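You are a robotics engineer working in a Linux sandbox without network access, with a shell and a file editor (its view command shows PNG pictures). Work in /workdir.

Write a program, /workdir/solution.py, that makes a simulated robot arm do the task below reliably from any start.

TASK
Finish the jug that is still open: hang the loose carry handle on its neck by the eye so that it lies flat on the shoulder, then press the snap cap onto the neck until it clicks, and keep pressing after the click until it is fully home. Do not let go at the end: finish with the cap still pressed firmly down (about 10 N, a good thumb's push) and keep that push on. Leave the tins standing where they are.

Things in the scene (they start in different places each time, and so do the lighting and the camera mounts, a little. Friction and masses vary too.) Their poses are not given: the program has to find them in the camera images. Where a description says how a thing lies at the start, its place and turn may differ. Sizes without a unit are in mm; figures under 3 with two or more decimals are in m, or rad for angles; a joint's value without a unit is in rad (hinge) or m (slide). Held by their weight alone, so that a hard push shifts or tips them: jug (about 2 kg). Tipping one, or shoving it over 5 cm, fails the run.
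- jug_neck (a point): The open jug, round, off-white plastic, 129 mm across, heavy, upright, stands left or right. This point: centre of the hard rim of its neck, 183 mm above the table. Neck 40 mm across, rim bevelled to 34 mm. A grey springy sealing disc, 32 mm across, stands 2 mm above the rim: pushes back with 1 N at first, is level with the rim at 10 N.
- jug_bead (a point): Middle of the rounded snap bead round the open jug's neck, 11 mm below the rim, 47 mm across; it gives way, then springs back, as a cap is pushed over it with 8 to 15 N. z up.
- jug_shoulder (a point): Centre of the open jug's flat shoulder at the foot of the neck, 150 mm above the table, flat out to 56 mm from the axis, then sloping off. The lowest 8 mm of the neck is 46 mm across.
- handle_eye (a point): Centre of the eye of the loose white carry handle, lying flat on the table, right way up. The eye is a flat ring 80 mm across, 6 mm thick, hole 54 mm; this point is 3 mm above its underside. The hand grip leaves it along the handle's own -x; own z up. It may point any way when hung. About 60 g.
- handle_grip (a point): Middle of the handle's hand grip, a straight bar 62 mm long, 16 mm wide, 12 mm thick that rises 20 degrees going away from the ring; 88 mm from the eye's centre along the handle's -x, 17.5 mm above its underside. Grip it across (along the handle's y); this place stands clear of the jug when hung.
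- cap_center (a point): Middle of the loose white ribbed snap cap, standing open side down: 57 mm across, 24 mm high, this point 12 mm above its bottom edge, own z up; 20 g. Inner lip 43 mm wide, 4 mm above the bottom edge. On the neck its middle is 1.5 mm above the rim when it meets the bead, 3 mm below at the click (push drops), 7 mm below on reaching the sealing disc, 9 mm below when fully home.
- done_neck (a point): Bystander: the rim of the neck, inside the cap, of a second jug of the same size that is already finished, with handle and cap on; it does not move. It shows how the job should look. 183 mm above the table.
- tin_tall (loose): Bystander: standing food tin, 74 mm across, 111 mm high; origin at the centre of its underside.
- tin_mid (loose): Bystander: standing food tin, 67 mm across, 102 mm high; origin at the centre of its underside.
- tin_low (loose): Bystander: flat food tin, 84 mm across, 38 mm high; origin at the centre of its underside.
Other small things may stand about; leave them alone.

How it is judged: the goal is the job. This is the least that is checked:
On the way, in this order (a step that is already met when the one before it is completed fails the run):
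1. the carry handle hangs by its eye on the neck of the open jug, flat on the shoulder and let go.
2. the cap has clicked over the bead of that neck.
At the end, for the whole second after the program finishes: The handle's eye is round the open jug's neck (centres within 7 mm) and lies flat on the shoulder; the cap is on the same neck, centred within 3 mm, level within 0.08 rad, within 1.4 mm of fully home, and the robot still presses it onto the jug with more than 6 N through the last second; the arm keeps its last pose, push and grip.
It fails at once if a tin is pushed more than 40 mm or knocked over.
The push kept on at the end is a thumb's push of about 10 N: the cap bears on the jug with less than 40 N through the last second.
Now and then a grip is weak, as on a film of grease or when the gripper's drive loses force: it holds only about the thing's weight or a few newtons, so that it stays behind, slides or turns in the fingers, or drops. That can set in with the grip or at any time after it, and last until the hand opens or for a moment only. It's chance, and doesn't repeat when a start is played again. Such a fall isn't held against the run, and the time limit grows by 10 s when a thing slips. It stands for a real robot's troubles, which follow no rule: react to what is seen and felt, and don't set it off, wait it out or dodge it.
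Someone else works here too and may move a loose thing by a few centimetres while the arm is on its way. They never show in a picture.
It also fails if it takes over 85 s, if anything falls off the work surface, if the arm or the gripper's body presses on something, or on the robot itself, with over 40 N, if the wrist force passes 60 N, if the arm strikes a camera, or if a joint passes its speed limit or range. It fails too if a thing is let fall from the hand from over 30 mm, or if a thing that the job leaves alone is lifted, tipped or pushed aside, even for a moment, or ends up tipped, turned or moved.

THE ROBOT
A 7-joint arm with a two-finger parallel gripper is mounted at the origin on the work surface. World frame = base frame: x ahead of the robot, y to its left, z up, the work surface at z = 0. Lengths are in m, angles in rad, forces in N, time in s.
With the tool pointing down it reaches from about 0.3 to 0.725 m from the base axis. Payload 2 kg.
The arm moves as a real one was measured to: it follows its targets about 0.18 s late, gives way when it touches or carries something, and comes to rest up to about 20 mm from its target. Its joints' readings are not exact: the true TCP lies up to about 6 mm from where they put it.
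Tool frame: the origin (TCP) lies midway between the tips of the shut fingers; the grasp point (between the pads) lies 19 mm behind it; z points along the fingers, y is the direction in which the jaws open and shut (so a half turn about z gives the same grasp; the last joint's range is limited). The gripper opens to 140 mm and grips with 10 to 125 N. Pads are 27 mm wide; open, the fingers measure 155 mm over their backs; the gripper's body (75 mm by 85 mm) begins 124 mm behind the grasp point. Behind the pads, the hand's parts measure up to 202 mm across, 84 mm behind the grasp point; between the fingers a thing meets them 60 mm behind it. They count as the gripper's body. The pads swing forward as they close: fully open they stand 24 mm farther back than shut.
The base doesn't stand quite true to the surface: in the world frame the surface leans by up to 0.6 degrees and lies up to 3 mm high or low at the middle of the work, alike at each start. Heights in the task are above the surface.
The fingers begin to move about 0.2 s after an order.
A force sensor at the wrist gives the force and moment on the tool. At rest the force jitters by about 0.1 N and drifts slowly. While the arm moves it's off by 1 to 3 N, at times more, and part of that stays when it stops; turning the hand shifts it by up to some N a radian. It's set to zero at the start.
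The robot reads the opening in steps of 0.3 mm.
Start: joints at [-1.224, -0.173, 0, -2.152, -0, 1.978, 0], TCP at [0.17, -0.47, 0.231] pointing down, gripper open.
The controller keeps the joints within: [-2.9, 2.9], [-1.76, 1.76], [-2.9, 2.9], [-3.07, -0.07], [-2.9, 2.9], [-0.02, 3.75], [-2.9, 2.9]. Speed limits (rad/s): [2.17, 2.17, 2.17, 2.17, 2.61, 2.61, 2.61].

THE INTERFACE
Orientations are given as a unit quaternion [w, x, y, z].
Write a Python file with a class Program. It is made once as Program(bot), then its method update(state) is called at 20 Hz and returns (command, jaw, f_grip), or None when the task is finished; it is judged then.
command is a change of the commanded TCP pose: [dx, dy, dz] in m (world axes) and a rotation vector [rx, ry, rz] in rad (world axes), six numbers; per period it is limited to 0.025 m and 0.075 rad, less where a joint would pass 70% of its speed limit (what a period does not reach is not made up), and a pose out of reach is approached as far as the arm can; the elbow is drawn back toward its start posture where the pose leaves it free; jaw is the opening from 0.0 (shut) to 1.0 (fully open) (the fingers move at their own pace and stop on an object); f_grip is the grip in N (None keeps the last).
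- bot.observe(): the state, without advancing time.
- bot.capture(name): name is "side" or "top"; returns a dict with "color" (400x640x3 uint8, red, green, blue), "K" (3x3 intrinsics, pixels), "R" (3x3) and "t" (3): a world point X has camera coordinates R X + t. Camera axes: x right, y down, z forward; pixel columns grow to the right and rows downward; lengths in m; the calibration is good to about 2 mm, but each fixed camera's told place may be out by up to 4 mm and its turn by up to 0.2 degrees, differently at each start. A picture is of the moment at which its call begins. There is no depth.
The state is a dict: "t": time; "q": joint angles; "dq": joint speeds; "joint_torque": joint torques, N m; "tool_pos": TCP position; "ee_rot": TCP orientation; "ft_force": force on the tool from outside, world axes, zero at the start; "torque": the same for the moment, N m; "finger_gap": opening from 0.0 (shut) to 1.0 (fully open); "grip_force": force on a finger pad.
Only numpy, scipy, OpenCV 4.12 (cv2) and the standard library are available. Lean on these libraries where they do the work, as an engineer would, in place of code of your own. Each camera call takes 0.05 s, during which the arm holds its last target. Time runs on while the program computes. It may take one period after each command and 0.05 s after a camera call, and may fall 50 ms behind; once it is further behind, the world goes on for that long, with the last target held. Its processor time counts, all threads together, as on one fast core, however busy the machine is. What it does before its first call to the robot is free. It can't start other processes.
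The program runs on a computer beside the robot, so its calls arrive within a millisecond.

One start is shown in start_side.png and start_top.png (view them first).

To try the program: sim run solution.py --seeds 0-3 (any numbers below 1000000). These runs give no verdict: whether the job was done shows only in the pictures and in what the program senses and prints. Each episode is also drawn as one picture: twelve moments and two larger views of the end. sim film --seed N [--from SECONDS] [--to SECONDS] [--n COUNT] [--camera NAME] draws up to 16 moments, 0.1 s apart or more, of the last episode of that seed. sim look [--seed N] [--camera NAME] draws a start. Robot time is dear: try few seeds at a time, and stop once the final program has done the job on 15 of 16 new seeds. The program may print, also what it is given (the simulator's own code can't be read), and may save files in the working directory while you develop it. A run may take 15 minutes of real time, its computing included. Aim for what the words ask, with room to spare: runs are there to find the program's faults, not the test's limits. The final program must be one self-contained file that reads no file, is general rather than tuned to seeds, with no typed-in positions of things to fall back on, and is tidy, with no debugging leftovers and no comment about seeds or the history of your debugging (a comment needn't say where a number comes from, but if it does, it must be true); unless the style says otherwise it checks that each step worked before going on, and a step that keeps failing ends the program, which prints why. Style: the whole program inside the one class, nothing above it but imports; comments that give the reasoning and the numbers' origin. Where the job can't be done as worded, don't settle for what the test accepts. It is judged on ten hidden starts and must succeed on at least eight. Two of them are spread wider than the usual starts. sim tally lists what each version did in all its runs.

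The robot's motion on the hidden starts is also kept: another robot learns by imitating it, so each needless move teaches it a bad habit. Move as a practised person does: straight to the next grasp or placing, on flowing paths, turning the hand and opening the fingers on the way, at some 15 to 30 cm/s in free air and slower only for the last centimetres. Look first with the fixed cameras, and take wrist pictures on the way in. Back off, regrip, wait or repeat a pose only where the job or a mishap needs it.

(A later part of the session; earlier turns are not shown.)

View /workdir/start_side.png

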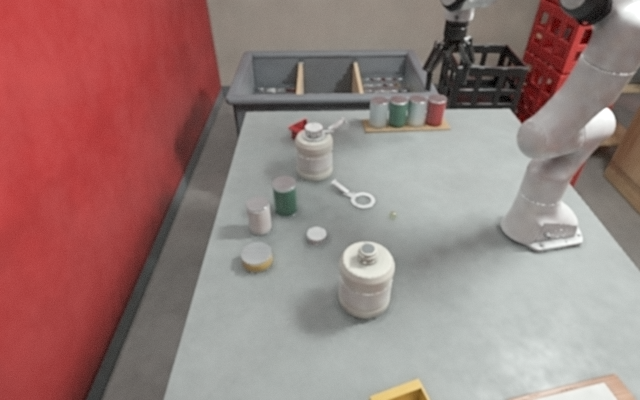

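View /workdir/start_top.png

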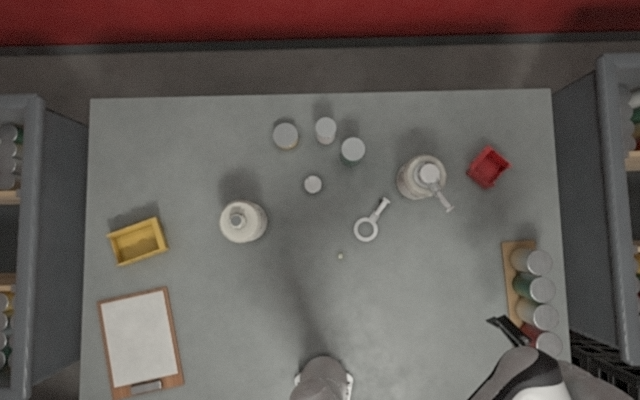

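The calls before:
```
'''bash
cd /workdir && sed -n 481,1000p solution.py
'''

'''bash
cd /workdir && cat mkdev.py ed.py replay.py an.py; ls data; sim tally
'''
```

```text
        self.track(view, self.ring_outline)

    def watch_held_cap(self):
        """Measure where the cap sits along the pads; the arm hides it from the top camera."""
        while True:
            for _ in range(3):
                yield "dropped" if self.opening() < 0.045 else None
            position, turn = self.hand()
            toward = turn.T @ (self.side_eye - position)
            # Only when seen along the jaws do both its flanks show beside the finger, and close
            # above the neck it is white on white.
            if abs(toward[0]) < 0.4 * abs(toward[1]) and np.linalg.norm(position - self.neck - [0, 0, self.RIM]) > 0.035:
                self.cov += self.spread(0, 0, 0, .0005, 0, .0005, 0, .005, 0)
                self.track(self.view(self.shoot("side"), "neck", position), self.cap_outline(toward, 0))

    def start_tracking(self, place, attitude):
        """The pads centre a thing across the jaws; along them it stays where it was seen."""
        position, turn = self.hand()
        along = np.diag([1, 0, 1]) @ turn.T
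        self.held = along @ (place - position - self.bias), attitude
        link = np.r_[np.eye(3), -along, np.zeros((3, 3))]
        self.cov = link @ self.cov[:3, :3] @ link.T + self.spread(0, 0, 0, .0025, .0005, .0025, .005, .02, .005)

    def track(self, view, outline):
        """Kalman update from one picture of the held thing."""
        position, turn = self.hand()
        place, attitude = position + self.bias + turn @ self.held[0], turn @ self.held[1]
        to_world = np.c_[np.eye(6, 3), block_diag(turn, turn)]
        before = to_world @ self.cov @ to_world.T
        reach = np.clip(0.003 + 3 * np.sqrt(before[:3, :3].max()), 0.008, 0.013)
        seen, seen_attitude, after, share = self.fit(view, outline, place, attitude, before, reach)
        if share > 0.3:
            gain = self.cov @ to_world.T @ np.linalg.inv(before)
            step = gain @ np.r_[seen - place, Rotation.from_matrix(seen_attitude @ attitude.T).as_rotvec()]
            self.cov += gain @ (after - before) @ gain.T
            self.bias += step[:3]
            self.held = self.held[0] + step[3:6], Rotation.from_rotvec(step[6:]).as_matrix() @ self.held[1]
        return share

    def droop(self):
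        """By how much the held handle's eye has swung down."""
        return np.arctan2(-self.held[1][2, 0], self.held[1][2, 2])

    def load(self, outline):
        """A few points of the held thing, in the hand frame."""
        return outline[::6, :3] @ self.held[1].T + self.held[0]

    # ------------------------------------------------------------------ moving

    def travel(self, aim, hover, watch=None, load=None, stop=False):
        """Sweep in one curve to `hover` above aim(), which may change on the way."""
        planned = aim()
        path = self.route(planned + [0, 0, hover, 0, 0], load)
        steps = np.diff(path, axis=0)
        # Turning counts as distance, so that the speed limit also bounds the turning rate.
        along = np.r_[0, np.cumsum(1e-6 + np.maximum(np.linalg.norm(steps[:, :3], axis=1),
                                                     abs(steps[:, 3]) * self.CRUISE / self.TURN))]
        # Slow down for bends, and in time for them and for the end.
        bend = np.linalg.norm(np.gradient(np.gradient(path[:, :3], along, axis=0), along, axis=0), axis=1)
        limit = np.clip(np.sqrt(self.BRAKE / (bend + 1e-6)), 0.05, self.CRUISE)
        limit[-1] = 0.02 if stop else self.CREEP
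        for i in reversed(range(len(limit) - 1)):
            limit[i] = min(limit[i], np.sqrt(limit[i + 1] ** 2 + 2 * self.BRAKE * (along[i + 1] - along[i])))

        done, speed, change, rate = 0.0, 0.02, np.zeros(5), np.zeros(5)
        while done < along[-1]:
            mishap = next(watch) if watch else None
            if mishap:
                return mishap
            # A change of aim is blended in over about a quarter of a second.
            rate += 0.5 * (0.25 * (aim() - planned - change) - rate)
            change += rate
            speed = min(speed + self.ACCEL * self.PERIOD, np.interp(done, along, limit))
            done += speed * self.PERIOD
            self.ref = np.array([np.interp(done, along, column) for column in path.T]) + change
            yield
        return "there"

    def route(self, end, load):
        """The shortest arch (a Bezier curve) to `end` that keeps hand and load clear."""
        u, k = np.linspace(0, 1, 48)[:, None], np.arange(6)
        blend = comb(5, k) * u ** k * (1 - u) ** (5 - k)
        heights = (0, .04, .08, .12, .17, .22, .28, .34)
        # Work below the jugs' tops is left straight upward and reached straight downward.
        rises = heights[2:] if self.ref[2] < 0.2 else heights
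        falls = heights[1:] if end[2] < 0.25 else heights
        paths = []
        for rise, fall in itertools.product(rises, falls):
            first, last = self.ref + [0, 0, rise, 0, 0], end + [0, 0, fall, 0, 0]
            paths.append(blend @ [self.ref, first, first, last, last, end])
        paths = np.array(paths)
        room = self.clearance(paths, load)
        # 35 mm covers the errors and the corner that the lagging arm cuts; less at the two ends.
        need = np.full(room.shape, 0.035)
        for i in (0, -1):
            sideways = np.linalg.norm(paths[..., :2] - paths[:, [i], :2], axis=2)
            need = np.minimum(need, room[:, [i]] + 0.7 * sideways)
        length = np.linalg.norm(np.diff(paths[..., :3], axis=1), axis=2).sum(1)
        return paths[np.argmin(length + 30 * np.maximum(need - room, 0).max(1))]

    def clearance(self, poses, load=None):
        """Least distance of hand and load from the upright cylinders that stand for things."""
        half = max(self.gap, 0 if load is None else self.opening()) / 2
        # Fingertip, finger's back, knuckle (202 mm across when fully open) and body.
        corners = ((.014, half + .01, 0), (.014, half + .025, .06),
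                   (.02, .063 + .54 * half, .1), (.04, .045, .14))
        points = np.array([(x * i, y * j, z) for x, y, z in corners for i in (-1, 1) for j in (-1, 1)])
        if load is not None:
            points = np.r_[points, load]
        flat = (poses[..., :1] + 1j * poses[..., 1:2]
                + np.exp(1j * poses[..., 3:4]) * (points[:, 0] + 1j * points[:, 1]))
        height = poses[..., 2:3] + points[:, 2]
        cylinders = self.jugs + self.tins + [(x, y, 0.03, self.RIM + 0.003) for x, y, _, _ in self.jugs]
        cylinders += [(*self.grip_of(handle)[:2], 0.035, self.SHOULDER + 0.04)
                      for handle in (self.done_handle, self.hung) if handle is not None]
        return np.min([np.maximum(abs(flat - (x + 1j * y)) - radius, height - top).min(-1)
                       for x, y, radius, top in cylinders], axis=0)

    def lower(self, aim, gate, watch, past=0.0, touch=1.5, tolerance=0.0022):
        """Come straight down to `past` below aim(), or until something is touched.

        The hand passes the height `gate` above aim(), where it could first strike, only once it
        is lined up. The force is zeroed just above there, as the sensor drifts on the way.
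        """
        speed, waited = self.CREEP, 0
        self.tare()
        for _ in range(200):
            goal = aim()
            height = self.state["tool_pos"][2] - goal[2]
            if self.wrench()[2] > (touch if height < gate + 0.006 else 6.0):
                self.touching = True
                return "touch"
            if height > gate + 0.006:
                self.tare()
            if height < 0.002 - past:
                break
            mishap = next(watch)
            if mishap:
                return mishap
            left = self.ref[2] - goal[2]
            wish = np.clip(0.022 + 1.6 * left, 0.022, self.CREEP)
            astray = np.linalg.norm(self.state["tool_pos"][:2] - goal[:2]) > tolerance
            if astray and gate < left < gate + 0.012 and waited < 30:
                wish, waited = min(wish, 4 * max(left - gate - 0.004, 0)), waited + 1
            speed += 0.6 * (wish - speed)
            z = max(self.ref[2] - speed * self.PERIOD, goal[2] - past - 0.001)
            self.ref = self.ref + 0.3 * (goal - self.ref)
            self.ref[2] = z
            yield
        return "there"

    def straight(self, pose, watch=None, speed=0.06):
        """A short straight move that eases in and out."""
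        start = self.ref.copy()
        count = int(np.linalg.norm(pose[:3] - start[:3]) / speed / self.PERIOD) + 3
        for u in np.linspace(0, 1, count + 1)[1:]:
            mishap = next(watch) if watch else None
            if mishap:
                return mishap
            self.ref = start + (pose - start) * u * u * (3 - 2 * u)
            yield
        return "there"

    def servo(self):
        """The command that brings the arm onto self.ref in spite of its sag and friction."""
        position, turn = self.hand()
        jacobian = self.jacobian(position)
        inverse = np.linalg.pinv(jacobian)
        # In contact the corrections are frozen: there the error is what makes the push.
        if not self.touching:
            error = np.r_[self.expected[:3] - position,
                          Rotation.from_matrix(self.spin(*self.expected[3:]) @ turn.T).as_rotvec()]
            ahead = self.ref - self.expected
            twist = np.r_[ahead[:3], turn[:, 1] * ahead[4] + [0, 0, ahead[3]]] / self.LAG
            # At speed the error is mostly inertia, which must not be learnt as an offset.
            calm = 1 / (1 + (np.linalg.norm(ahead * [1, 1, 1, .2, .2]) / 0.014) ** 4)
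            self.trim = np.clip(self.trim + 1.8 * self.PERIOD * calm * error, -self.MAX_TRIM, self.MAX_TRIM)
            # Which way each joint is to slide; the elbow's own drift is taken as it is measured.
            rates = self.state["dq"] + inverse @ (twist + 3 * error - jacobian @ self.state["dq"])
            self.sliding += 0.6 * (np.tanh(rates / 0.012) - self.sliding)
        flange = self.jacobian(position + self.FLANGE * turn[:, 2])
        spring = self.JOINT_SPRING + flange.T @ self.FLANGE_SPRING @ flange
        extra = self.trim + jacobian @ np.linalg.solve(spring, 0.95 * self.FRICTION * self.sliding + self.SAG)
        extra[:3] += (self.ref - 2 * self.midway + self.expected)[:3]   # acceleration, for the inertia

        target = Rotation.from_rotvec(extra[3:]) * Rotation.from_matrix(self.spin(*self.ref[3:]))
        step = np.r_[self.ref[:3] + extra[:3] - self.sent[0], (target * self.sent[1].inv()).as_rotvec()]
        step /= max(1, np.linalg.norm(step[:3]) / 0.024, np.linalg.norm(step[3:]) / 0.072,
                    abs(inverse @ step / self.JOINT_STEP).max())
        self.sent = self.sent[0] + step[:3], Rotation.from_rotvec(step[3:]) * self.sent[1]
        return step

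    def frames(self):
        """The seven link frames in the world."""
        frames = [np.eye(4)]
        for (a, d, sa), angle in zip(self.LINKS, self.state["q"]):
            ca, c, s = 1 - abs(sa), np.cos(angle), np.sin(angle)
            frames.append(frames[-1] @ [[c, -s, 0, a], [s * ca, c * ca, -sa, -sa * d],
                                        [s * sa, c * sa, ca, ca * d], [0, 0, 0, 1]])
        return np.array(frames[1:])

    def jacobian(self, point):
        frames = self.frames()
        axes = frames[:, :3, 2]
        return np.c_[np.cross(axes, point - frames[:, :3, 3]), axes].T

    def wrist_limited(self, yaw, place):
        """The nearest yaw that the last joint allows there: it stands at bearing minus yaw."""
        bearing = np.arctan2(place[1], place[0])
        return np.clip(yaw, bearing - self.WRIST_RANGE, bearing + self.WRIST_RANGE)

    def hand(self):
        """Position and rotation matrix of the hand frame."""
        tool = Rotation.from_quat(self.state["ee_rot"], scalar_first=True).as_matrix()
        return np.array(self.state["tool_pos"]), tool * [1, -1, -1]

    def opening(self):
        return self.state["finger_gap"] * self.FULL_GAP

    def grip_of(self, handle):
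        return handle[:3] - self.EYE_TO_GRIP * self.heading(handle[3])

    @staticmethod
    def spin(yaw, pitch=0.0):
        return Rotation.from_euler("ZY", np.stack(np.broadcast_arrays(yaw, pitch), -1)).as_matrix()

    @staticmethod
    def heading(yaw):
        return np.array([np.cos(yaw), np.sin(yaw), 0])

    @staticmethod
    def spread(*sigmas):
        """A diagonal covariance; a sigma of 0 all but pins that freedom."""
        return np.diag(np.maximum(sigmas, 1e-5) ** 2)

    # ------------------------------------------------------------------ finding things
    # An outline has one row per edge point: position (3), outward normal (3), height of the wall
    # below the edge, and +1 if the thing is brighter than its ground, -1 if darker, 0 if either.

    @staticmethod
    def circle(radius, z, wall=0.0, count=32, sign=1, hole=False, about=0.0, span=2 * np.pi):
        angle = about + ((np.arange(count) + 0.5) / count - 0.5) * span
        out = np.c_[np.cos(angle), np.sin(angle), np.zeros(count)]
        return np.c_[radius * out + [0, 0, z], -out if hole else out,
                     np.full(count, wall), np.full(count, sign)]

    def make_outlines(self):
        # The ring's outer edge is left open where the grip joins it.
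        self.ring_outline = np.r_[self.circle(0.040, 0.006, 0.006, 32, span=5.2),
                                  self.circle(0.027, 0.006, 0.006, 24, hole=True)]
        slope = np.tan(np.radians(20))
        self.bar_outline = np.array([[-x, 0.008 * side, 0.024 + slope * (x - self.EYE_TO_GRIP),
                                      0, side, 0, 0.012, 1]
                                     for x in np.linspace(0.068, 0.108, 8) for side in (-1, 1)])
        self.handle_outline = np.r_[self.ring_outline, self.bar_outline]
        self.cap_top = self.circle(0.0285, 0.024, 0.024)

    def cap_outline(self, toward, wall_sign):
        """The cap as seen from the direction `toward`: its top, near bottom edge and flanks."""
        near = np.arctan2(toward[1], toward[0])
        return np.vstack([self.cap_top, self.circle(0.0285, 0, count=8, sign=wall_sign, about=near, span=np.pi),
                          *(self.circle(0.0285, z, count=2, sign=wall_sign, about=near) for z in (.006, .016))])

    def survey(self):
        """Find everything while the arm is still out of the way."""
        views = top, side = [self.view(self.shoot(camera)) for camera in ("top", "side")]
        level, flat = np.eye(3), self.spread(.02, .02, 0, 0, 0, 0)

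        # Only the open jug shows the grey disc. From above, a jug ends half way down its slope.
        disc, jug = self.circle(0.016, self.RIM + 0.002, count=24, sign=-1), self.circle(0.061, 0.146, count=40)
        neck, score = self.search([top], np.r_[disc, jug], *self.AREA)
        if score < 0.55:
            raise self.Failed("the open jug is not to be seen")
        neck = self.fit(top, disc, neck, level, flat)[0]
        self.jugs, self.tins = [(*neck[:2], 0.065, self.SHOULDER)], []
        done = self.search([top], jug, *self.AREA, avoid=self.jugs)[0] + [0, 0, self.SHOULDER]
        self.jugs.append((*done[:2], 0.065, self.SHOULDER))
        self.done_handle = np.r_[done, self.find_bar([top], done)[0]]

        # How far the side camera puts each thing from where the top camera does.
        self.things, gaps = {}, []
        for name, outline in (("handle", self.ring_outline), ("cap", self.cap_top)):
            pose, score = self.locate(views, name, *self.AREA)
            if score < 0.5:
                raise self.Failed(f"the {name} is not to be seen")
            self.things[name] = pose = self.refine(top, name, pose)
            seen, _, _, share = self.fit(side, outline, pose[:3], self.spin(pose[3]), flat, 0.012)
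            if share > 0.7:
                gaps.append(seen - pose[:3])
        on_table = np.mean(gaps or [np.zeros(3)], axis=0)
        # From the side the disc is small, but the shoulder's far edge stands out.
        self.side_eye = side["eye"]
        sight = np.arctan2(self.side_eye[1] - neck[1], self.side_eye[0] - neck[0])
        outline = np.r_[disc, self.circle(0.057, 0.149, count=24, about=sight + np.pi, span=np.pi)]
        doubt = self.spread(.002, .0015, 0, 0, 0, 0) if gaps else flat
        at_neck = self.fit(side, outline, neck + on_table, level, doubt)[0] - neck

        # Shift the cameras until they agree, on the table and at the neck. They meet half way in
        # x; in y the top camera is the better one, as the side camera looks along it.
        common = on_table * [0.5, 0.35, 0]
        self.shifts = {("top", "table"): -common, ("side", "table"): on_table - common,
                       ("top", "neck"): -common, ("side", "neck"): at_neck - common}
        self.neck = neck + common
        for pose in self.things.values():
            pose[:3] += common
        # The handle is hung with its grip toward the robot and the jaws along the side camera's
        # line of sight: so both cameras see the eye, and the side camera later sees the cap.
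        self.hang_yaw = sight - np.pi / 2

        loose = [(*place[:2], 0.03, 0) for place in (*self.things.values(), self.grip_of(self.things["handle"]))]
        for view, cylinder in itertools.product(views, self.jugs):
            self.hide(view, *cylinder)
        for radius, height in ((0.037, 0.111), (0.042, 0.038), (0.0335, 0.102)):
            # A lid can be as grey as the table, so the foot is used too, where it faces the cameras.
            outline = np.r_[self.circle(radius, height, count=24, sign=0),
                            self.circle(radius, 0, count=14, sign=0, about=2.55, span=3.3)]
            tin = self.search(views, outline, *self.AREA, avoid=self.jugs + self.tins + loose)[0]
            self.tins.append((*tin[:2], radius, height))

    def table_outline(self, view, name, place):
        """The cap's top alone could be mistaken for its foot, so its wall goes with it."""
        if name == "handle":
            return self.handle_outline
        return self.cap_outline(view["eye"] - place, 1)

    def locate(self, views, name, low, high, yaw=None):
        """Rough pose and score of the handle or the cap on the table."""
        if name == "handle":
            place, score = self.search(views, self.ring_outline, low, high, avoid=self.jugs)
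            return np.r_[place, self.find_bar(views, place, yaw)[0]], score
        outline = self.cap_top if len(views) > 1 else self.table_outline(views[0], name, np.r_[(low + high) / 2, 0])
        place, score = self.search(views, outline, low, high, avoid=self.jugs + self.tins)
        return np.r_[place, 0], score

    def match(self, view, name, poses):
        poses = np.array(poses)
        return self.contrast(view, self.table_outline(view, name, poses[0, :3]), poses[:, :3], self.spin(poses[:, 3]))

    def refine(self, view, name, pose):
        outline = self.handle_outline if name == "handle" else self.cap_top
        start = self.spin(pose[3])
        place, turn, _, _ = self.fit(view, outline, pose[:3], start,
                                     self.spread(.005, .005, 0, 0, 0, .05 * (name == "handle")))
        return np.r_[place, pose[3] + Rotation.from_matrix(turn @ start.T).as_rotvec()[2]]

    def find_bar(self, views, eye, earlier=None):
        """Yaw and score of the handle whose eye is at `eye`; if it is hidden, the earlier yaw."""
        turns = np.linspace(-np.pi, np.pi, 241)
        yaws = turns + (earlier or 0.0)
        places = np.tile(eye, (len(yaws), 1))
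        scores = sum(self.contrast(view, self.bar_outline, places, self.spin(yaws))[0] for view in views)
        if earlier is not None:
            scores = np.maximum(scores, 0.45) - 0.4 * abs(turns)
        return yaws[np.argmax(scores)], scores.max()

    # ------------------------------------------------------------------ pictures

    def shoot(self, camera):
        shot = self.bot.capture(camera)
        grey = cv2.transform(shot["color"].astype(np.float32), np.full((1, 3), 1 / 3))
        # The offset keeps ratios of brightness tame in the dark.
        return dict(shot, camera=camera, grey=cv2.GaussianBlur(grey, (0, 0), 0.5) + 10)

    def view(self, shot, level=None, subject=None):
        """A shot as calibrated for `level`, with a mask of what stands in front of `subject`."""
        rotation = shot["R"]
        eye = -rotation.T @ shot["t"] - self.shifts.get((shot["camera"], level), 0)
        view = {"grey": shot["grey"], "open": np.ones_like(shot["grey"]), "eye": eye,
                "matrix": shot["K"] @ np.c_[rotation, -rotation @ eye]}
        if subject is None:
            return view

        frames, (position, turn), half = self.frames(), self.hand(), self.opening() / 2
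        rods = [(np.array([a, b]) @ frames[link - 1, :3, :3].T + frames[link - 1, :3, 3], radius)
                for link, a, b, radius in self.RODS]
        finger = np.array([[0, half + .004, .012], [0, half + .01, .07], [0, .045 + half / 2, .11], [0, .02, .15]])
        for side in (-1, 1):
            joints = position + finger * [1, side, 1] @ turn.T
            rods += [(joints[:2], 0.0135), (joints[1:3], 0.02), (joints[2:], 0.02)]
        for ends, radius in rods:
            balls = np.linspace(*ends, 8) + self.bias
            for pixel, distance in zip(self.project(view, balls), np.linalg.norm(balls - eye, axis=1)):
                if distance < np.linalg.norm(subject - eye):
                    cv2.circle(view["open"], np.round(pixel).astype(int).tolist(),
                               round(1.05 * shot["K"][0, 0] * radius / distance), 0, -1)
        for x, y, radius, top in self.jugs + self.tins:
            if subject[2] < top - 0.02 and np.hypot(x - eye[0], y - eye[1]) < np.hypot(*(subject - eye)[:2]) + 0.06:
                self.hide(view, x, y, radius, top)
        return view

    def hide(self, view, x, y, radius, top):
        """Mask an upright cylinder."""
        rims = np.r_[self.circle(radius, 0), self.circle(radius, top)][:, :3] + [x, y, 0]
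        cv2.fillConvexPoly(view["open"], cv2.convexHull(np.round(self.project(view, rims)).astype(np.int32)), 0)

    @staticmethod
    def project(view, points):
        pixels = points @ view["matrix"][:, :3].T + view["matrix"][:, 3]
        return (pixels[..., :2] / pixels[..., 2:]).astype(np.float32)

    def sample(self, view, points, layer="grey"):
        """A layer of the view at a two-dimensional array of world points."""
        method = cv2.INTER_CUBIC if layer == "grey" else cv2.INTER_NEAREST
        return cv2.remap(view[layer], self.project(view, points), None, method, borderMode=cv2.BORDER_REPLICATE)

    def contrast(self, view, outline, places, turns):
        """Per pose, the shares of the outline that show bright against dark and that are in view."""
        points = outline[:, :3] @ turns.transpose(0, 2, 1) + places[:, None]
        step = 0.004 * outline[:, 3:6] @ turns.transpose(0, 2, 1)
        inside, outside = self.sample(view, points - step), self.sample(view, points + step)
        visible = self.sample(view, points, "open")
        return (visible * np.tanh(20 * (inside - outside) / (inside + outside))).mean(1), visible.mean(1)

    def slopes(self, view, z, corner, size):
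        """Direction of the brightness slope on a grid at height z; under 2 % a cell it fades out."""
        to_image = view["matrix"] @ [[self.CELL, 0, corner[0]], [0, self.CELL, corner[1]], [0, 0, z], [0, 0, 1]]
        plan, visible = (cv2.warpPerspective(view[layer], to_image, size, borderMode=cv2.BORDER_REPLICATE,
                                             flags=cv2.INTER_LINEAR | cv2.WARP_INVERSE_MAP)
                         for layer in ("grey", "open"))
        gx, gy = (cv2.Sobel(np.log(plan), -1, *order, scale=1 / 8) for order in ((1, 0), (0, 1)))
        scale = visible / np.sqrt(gx ** 2 + gy ** 2 + 0.02 ** 2)
        return gx * scale, gy * scale

    def search(self, views, outline, low, high, avoid=()):
        """The place where brightness slopes across the outline most consistently, and its score."""
        pad = 22    # cells, more than the largest outline's radius
        width, depth = np.ceil((high - low) / self.CELL).astype(int)
        total = np.zeros((depth, width), np.float32)
        for view in views:
            votes = np.zeros_like(total)
            for z in np.unique(outline[:, 2]):
                gx, gy = self.slopes(view, z, low - pad * self.CELL, (width + 2 * pad, depth + 2 * pad))
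                for x, y, _, nx, ny, _, _, sign in outline[outline[:, 2] == z].tolist():
                    row, column = pad + round(y / self.CELL), pad + round(x / self.CELL)
                    window = np.s_[row:row + depth, column:column + width]
                    slope = gx[window] * nx + gy[window] * ny
                    votes += -sign * slope if sign else slope ** 2
            # A second camera may disagree with the first by a few cells.
            total += votes if view is views[0] else cv2.dilate(votes, np.ones((5, 5)))
        for x, y, radius, _ in avoid:
            centre = np.round(([x, y] - low) / self.CELL).astype(int)
            cv2.circle(total, centre.tolist(), int((radius + 0.02) / self.CELL), -1, -1)
        _, best, _, cell = cv2.minMaxLoc(total)
        return np.r_[low + self.CELL * np.array(cell), 0], best / len(outline) / len(views)

    def edges(self, view, points, normals, sign, span):
        """Distance along each normal to the nearest clear edge, and the trust in it (0 to 1)."""
        offsets, pitch = np.linspace(-span - 0.003, span + 0.003, 25, retstep=True)
        profile = self.sample(view, points[:, None] + offsets[:, None] * normals[:, None])
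        slope = np.gradient(profile, pitch / self.CELL, axis=1) / profile.mean(1, keepdims=True)
        slope = np.where(sign[:, None] == 0, abs(slope), -sign[:, None] * slope)
        before, middle, after = slope[:, :-2], slope[:, 1:-1], slope[:, 2:]
        peaks = np.clip(middle, 0, 0.08) * (middle >= before) * (middle > after)
        best = np.arange(len(points)), np.argmax(peaks * np.exp(-0.5 * (offsets[1:-1] / span) ** 2), axis=1)
        # A parabola through the peak places it to a fraction of a pixel.
        a, b, c = before[best], middle[best], after[best]
        distance = offsets[best[1] + 1] + pitch * np.clip((c - a) / np.maximum(4 * b - 2 * a - 2 * c, 1e-9), -1, 1)
        return distance, np.minimum(peaks[best] / 0.04, 1) * self.sample(view, points[None], "open")[0]

    def fit(self, view, outline, place, turn, cov, reach=0.008):
        """Move a pose with covariance `cov` onto the edges in one picture.

        Returns position, rotation, covariance and the share of the outline that found its edge.
        A seventh unknown takes up the swelling of bright things by blur.
        """
        prior = block_diag(np.linalg.inv(cov), 0.001 ** -2)
        moved, sign = np.zeros(7), outline[:, 7]
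        for span in (reach, 0.7 * reach, 0.005, 0.004):
            points, normals, up = outline[:, :3] @ turn.T + place, outline[:, 3:6] @ turn.T, turn[:, 2]
            rays = points - view["eye"]
            slant = (normals * rays).sum(1) / (rays @ up)
            # Where the wall below an edge faces the camera, either of its borders may be seen.
            wall = outline[:, 6] * np.maximum(slant, 0)
            variance = 0.001 ** 2 * (1 + slant ** 2) + wall ** 2
            distance, trust = self.edges(view, points, normals, sign, span)
            distance -= np.minimum(wall, 0.003) / 2

            # Robust least squares. Neighbouring points share their errors, so four count as one.
            effect = normals - slant[:, None] * up
            design = np.c_[effect, np.cross(points - place, effect), sign]
            step = np.zeros(7)
            for scale in (span, span / 2, span / 3):
                misfit = (distance - design @ step) ** 2 / (scale ** 2 * (1 + slant ** 2))
                weight = trust / variance / (1 + misfit) ** 2 / 4
                information = design.T @ (design * weight[:, None]) + prior
                step = np.linalg.solve(information, design.T @ (weight * distance) - prior @ moved)
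            moved[:6] += step[:6]
            place, turn = place + step[:3], Rotation.from_rotvec(step[3:6]).as_matrix() @ turn
        share = np.average(trust * ((distance - design @ step) ** 2 < 4 * variance), weights=1 / variance)
        return place, turn, np.linalg.inv(information)[:6, :6], share
```

```text
# builds dev.py = solution.py + logging subclass
s=open('/workdir/solution.py').read().replace('class Program:','class Base:')
s+='''
import pickle,sys,time
class Program(Base):
    def __init__(self,bot):
        self.L=[];self.pics=[];self.tr=[];self.msgs=[];me=self
        class B:
            def observe(s): return bot.observe()
            def capture(s,n):
                st=bot.observe();c=bot.capture(n);me.pics.append((n,st,dict(c,color=cv2.imencode('.jpg',c['color'],[1,95])[1]),(me.held[0]+me.hand()[1].T@me.bias,me.held[1]),me.phase()));return c
        super().__init__(B())
    def phase(self):
        g=self.steps;n=[]
        while g is not None and hasattr(g,'gi_code'): n.append(g.gi_code.co_name);g=g.gi_yieldfrom
        return '/'.join(n[1:]) or (self.L[-1]['ph'] if self.L else '')
    def track(self,view,outline):
        r=super().track(view,outline);self.tr.append((self.state['t'],self.pics[-1][0],r,self.held,np.sqrt(np.diag(self.cov)),self.bias.copy()));return r
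    def update(self,state):
        t=time.process_time()
        try: r=super().update(state)
        except Exception:
            import traceback;traceback.print_exc(file=sys.stdout);r=None
        self.L.append(dict(st=state,ref=self.ref.copy(),exp=self.expected.copy(),sent=self.sent[0].copy(),trim=self.trim.copy(),zero=self.zero.copy(),ph=self.phase(),cpu=time.process_time()-t,gap=self.gap))
        g=state['grip_force'];weak=self.gap==0 and g<.5*self.squeeze and ('hang' in self.L[-1]['ph'] or 'fit' in self.L[-1]['ph']) and 'above' not in self.L[-1]['ph']
        if weak!=getattr(self,'wk',False):print('   WEAK' if weak else '   weak ends','%.2f %.1f N gap %.1f z %.3f'%(state['t'],g,state['finger_gap']*140,state['tool_pos'][2]),self.L[-1]['ph'])
        self.wk=weak
        if r is not None: r=inject(self,r)
        if r is None:
            self.bot.capture('side');self.bot.capture('top')
            k='%d_%d'%(self.neck[0]*1000,self.neck[1]*1000)+TAG
            d={a:b for a,b in self.__dict__.items() if a not in('bot','steps','watch')}
            pickle.dump(d,open('/workdir/data/r_%s.pkl'%k,'wb'));print('log',k)
        return r
'''
import sys
s+=open(sys.argv[1]).read() if len(sys.argv)>1 else 'TAG=""\ndef inject(self,r):return r\n'
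open('/workdir/dev.py','w').write(s)
s=open('/workdir/solution.py').read()
def rep(a,b,new):
    global s
    i=s.index(a);j=s.index(b,i);s=s[:i]+new+s[j:]
def sub(a,b):
    global s
    assert a in s,a
    s=s.replace(a,b)
def done(): open('/workdir/solution.py','w').write(s)
import os;os.environ['OPENBLAS_NUM_THREADS']='1'
import glob,sys,io,contextlib,time
from an import load,np,cv2,Program
from multiprocessing import Pool
def one(k):
  try:d=load(k)
  except Exception:return ''
  o=io.StringIO()
  with contextlib.redirect_stdout(o):
    cur=[0];pics=d['pics']
    class B:
        observe=lambda s:pics[0][1]
        def capture(s,n):
            c=pics[cur[0]];cur[0]+=1;assert c[0]==n;return c[2]
    P=Program(B());P.survey();P.say=lambda t:None
    def shot(i):cur[0]=i;P.state=pics[i][1];return P.shoot(pics[i][0])
    def first(tag):
        idx=[i for i,p in enumerate(pics) if p[4].startswith(tag)]
        return [i for n,i in enumerate(idx) if i==idx[0]+n]
    r=np.random.default_rng(0);res=[]
    def fol(name):
        idx=first('pick_'+name);log=[];t0=P.things[name].copy()
        for i in idx:
            b=P.things[name];P.follow(shot(i),name)
            if P.things[name] is not b:log.append((round(P.state['t'],1),pics[i][0],((P.things[name]-b)*1000).round().tolist()))
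        true=P.things[name].copy();E=[]
        late=[i for i in idx if np.linalg.norm(pics[i][1]['tool_pos']-(P.grip_of(true) if name=='handle' else true[:3]))<.11]
        for n in range(6):
            a=n*1.047;P.things[name]=true+[.025*np.cos(a),.025*np.sin(a),0,0]
            for i in late:P.follow(shot(i),name)
            E.append(round(np.linalg.norm((P.things[name]-true)[:2])*1000))
        P.things[name]=true;print('   ',name,log,E,len(late))
    print(k,'gap',(P.shifts['side','neck']-P.shifts['top','neck'])[:2]*1000,(P.shifts['side','table']-P.shifts['top','table'])[:2]*1000,'tins',[np.round(t[:2],2).tolist() for t in P.tins])
    fol('handle')
    P.state=[l for l in d['L'] if l['ph'].startswith('hang')][0]['st'];pos,turn=P.hand();h=P.things['handle']
    P.start_tracking(h[:3],P.spin(0 if turn[:,0]@P.heading(h[3])>0 else np.pi));sh=[];tr=P.track
    P.track=lambda v,o:sh.append(tr(v,o));P.say=print
    for i in first('hang'):
        P.track_handle(shot(i))
        if 'v' in sys.argv:print(pics[i][0],'%.2f %.2f'%(P.state['t'],sh[-1]),P.bias*1000,P.held[0]*1000,'%.3f'%P.droop(),np.sqrt(np.diag(P.cov))*1000)
    P.say=lambda t:None
    P.state=[l for l in d['L'] if l['ph']=='hang_handle/let_go'][0]['st'];pos,turn=P.hand();print('    eye',(pos+P.bias+turn@P.held[0]-P.neck-[0,0,.15])*1000,'bias',P.bias*1000,'top',np.round(sh[::2][-6:],2).tolist())
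    sc=[]
    for tag in('pick_handle','pick_cap'):
        s=[]
        for i in first(tag)[4*(tag=='pick_cap'):]:P.hung_seen=False;P.check_hung(shot(i));s.append(round(float(P.dbg),2))
        sc.append(s)
    print('    hung no',max(sc[0]),'yes',sc[1])
    fol('cap')
    F=[l for l in d['L'] if l['ph'].startswith('fit_cap')];L=[l for l in F if l['ph']=='fit_cap/push_until']
    if L:
        P.state=F[0]['st'];P.start_tracking(P.things['cap'][:3],np.eye(3));h0=P.held[0]*1000;sh.clear()
        for i in first('fit_cap'):
            s=shot(i);pos,turn=P.hand();P.cov+=P.spread(0,0,0,.0005,0,.0005,0,.005,0);np.linalg.norm(pos-P.neck-[0,0,.183])>.035 and P.track(P.view(s,'neck',pos),P.cap_outline(turn.T@(P.side_eye-pos),0))
        z=np.array([l['st']['tool_pos'][2] for l in L]);t=np.array([l['st']['t'] for l in L]);i=np.argmin(np.diff(z)*(np.diff(t)<.2));P.state=L[i-2]['st'];pos,turn=P.hand()
        print('    CAP err',(pos+P.bias+turn@P.held[0]-P.neck-[0,0,.170])*1000,'bias',P.bias*1000,P.held[0]*1000,h0,np.round(sh[-5:],2).tolist())
  return o.getvalue()
if __name__=='__main__':
    ks=[f[7:-4] for f in sorted(glob.glob('data/r_*.pkl'),key=os.path.getmtime)]
    with Pool(4) as p:print(''.join(p.map(one,[k for k in ks if k in sys.argv] or ks)))
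import pickle,sys,numpy as np,cv2
from solution import Program
np.set_printoptions(precision=1,suppress=True,linewidth=220)
def load(k):
    d=pickle.load(open('data/r_%s.pkl'%k,'rb'))
    for p in d['pics']:
        if p[2]['color'].ndim<3:p[2]['color']=cv2.imdecode(p[2]['color'],1)
    return d
def prog(d,p):
    class B:
        observe=lambda s:p[1]
        capture=lambda s,n:p[2]
    P=Program(B());P.shifts=d.get('shifts');P.jugs=d.get('jugs');P.tins=d.get('tins');P.neck=d['neck'];return P
if __name__=='__main__':
    d=load(sys.argv[1])
    if sys.argv[2]=='tr':
        for t,c,r,h,s,b in d['tr']:print('%.2f %s %.2f'%(t,c,r),b*1000,h[0]*1000,'%.3f'%np.arctan2(-h[1][2,0],h[1][2,2]),s*1000)
    elif sys.argv[2]=='pic':
        a,b=map(float,sys.argv[3:5]);out=[]
        ps=[p for p in d['pics'] if a<=p[1]['t']<=b];ps=ps[::max(1,-(-len(ps)//28))]
        for p in ps:
            P=prog(d,p);v=P.view(P.shoot(p[0]),'neck',P.hand()[0]*([1,1,0] if 'grasp' in p[4] else 1));pos,turn=P.hand();p[2]['color'][cv2.morphologyEx(v['open'],cv2.MORPH_GRADIENT,np.ones((2,2)))>0,2]=200 if 'M' in sys.argv else p[2]['color'][cv2.morphologyEx(v['open'],cv2.MORPH_GRADIENT,np.ones((2,2)))>0,2]
            pr=lambda X:(lambda q:q[...,:2]/q[...,2:])(X@v['matrix'][:,:3].T+v['matrix'][:,3])
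            held=p[3] if 'hang' in p[4] or 'fit' in p[4] else None
            u=pr(pos+(turn@held[0]*.7 if held else np.array([0,0,-.03])))
            im=cv2.resize(cv2.getRectSubPix(np.ascontiguousarray(p[2]['color'][:,:,::-1]),(68,68),tuple(u)),None,fx=4,fy=4,interpolation=cv2.INTER_CUBIC)
            im=np.clip(im*(220/np.percentile(im,99)),0,255).astype(np.uint8)
            if held:
                o=P.handle_outline if 'hang' in p[4] else P.cap_outline(turn.T@(v['eye']-pos),0)
                for w in pr(pos+(o[:,:3]@held[1].T+held[0])@turn.T):cv2.circle(im,tuple(np.round((w-u+34)*4-.5).astype(int).tolist()),1,(0,0,255),-1)
            cv2.putText(im,'%.2f'%p[1]['t'],(2,14),0,.5,(0,255,255));out.append(im)
        out+=[out[0]*0]*(-len(out)%7)
        cv2.imwrite(sys.argv[5] if len(sys.argv)>5 else 'a.png',np.vstack([np.hstack(out[i:i+7]) for i in range(0,len(out),7)]))
    else:
        a,b,n=map(float,sys.argv[2:5])
        for l in [l for l in d['L'] if a<=l['st']['t']<=b][::int(n)]:
            st=l['st'];P=prog(d,(0,st,0));pos,turn=P.hand()
            from scipy.spatial.transform import Rotation as R
            e=R.from_matrix(P.spin(*l['exp'][3:])@turn.T).as_rotvec()
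            print('%.2f'%st['t'],l['ph'][-18:],'p',pos*1000,'ref-p',(l['ref'][:3]-pos)*1000,'e',(l['exp'][:3]-pos)*1000,np.round(e*1000).astype(int),'trim',l['trim'][:3]*1000,'F',st['ft_force']-l['zero'][:3],'g %.0f %.0f'%(st['finger_gap']*140,st['grip_force']))
g0_48497.pkl
g10_80248.pkl
g11_63332.pkl
g1_28730.pkl
g2_68871.pkl
g3_44424.pkl
g4_41963.pkl
g5_28652.pkl
g6_66930.pkl
g7_21579.pkl
g8_76602.pkl
g9_56902.pkl
r_412_416.pkl
r_434_-332.pkl
r_449_-265.pkl
r_461_361.pkl
r_481_-360.pkl
r_483_364.pkl
r_487_-291.pkl
r_524_296.pkl
r_527_-353.pkl
r_527_402.pkl
r_537_-219.pkl
r_544_362.pkl
r_556_194.pkl
r_575_-372.pkl
r_591_219.pkl
r_593_328.pkl
r_623_-245.pkl
r_636_-231.pkl
r_674_-206.pkl
version 1, grab.py: 12 runs, on seeds 0-11; peak wrist force 0 N, highest fall 0 mm, largest shift of a thing to be left alone 0 mm
version 2, exp1.py: 2 runs, on seeds 1-2; peak wrist force 23 N, highest fall 51 mm, largest shift of a thing to be left alone 0 mm
version 3, dev.py: 4 runs, on seeds 0-3; peak wrist force 24 N, highest fall 2 mm, largest shift of a thing to be left alone 20 mm
version 4, dev.py: 3 runs, on seeds 0-2; peak wrist force 20 N, highest fall 0 mm, largest shift of a thing to be left alone 0 mm
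version 5, dev.py: 8 runs, on seeds 3-10; peak wrist force 20 N, highest fall 1 mm, largest shift of a thing to be left alone 86 mm
version 6, dev.py: 10 runs, on seeds 5,9,11-18; peak wrist force 20 N, highest fall 0 mm, largest shift of a thing to be left alone 0 mm
The program as it stands hasn't run.
```

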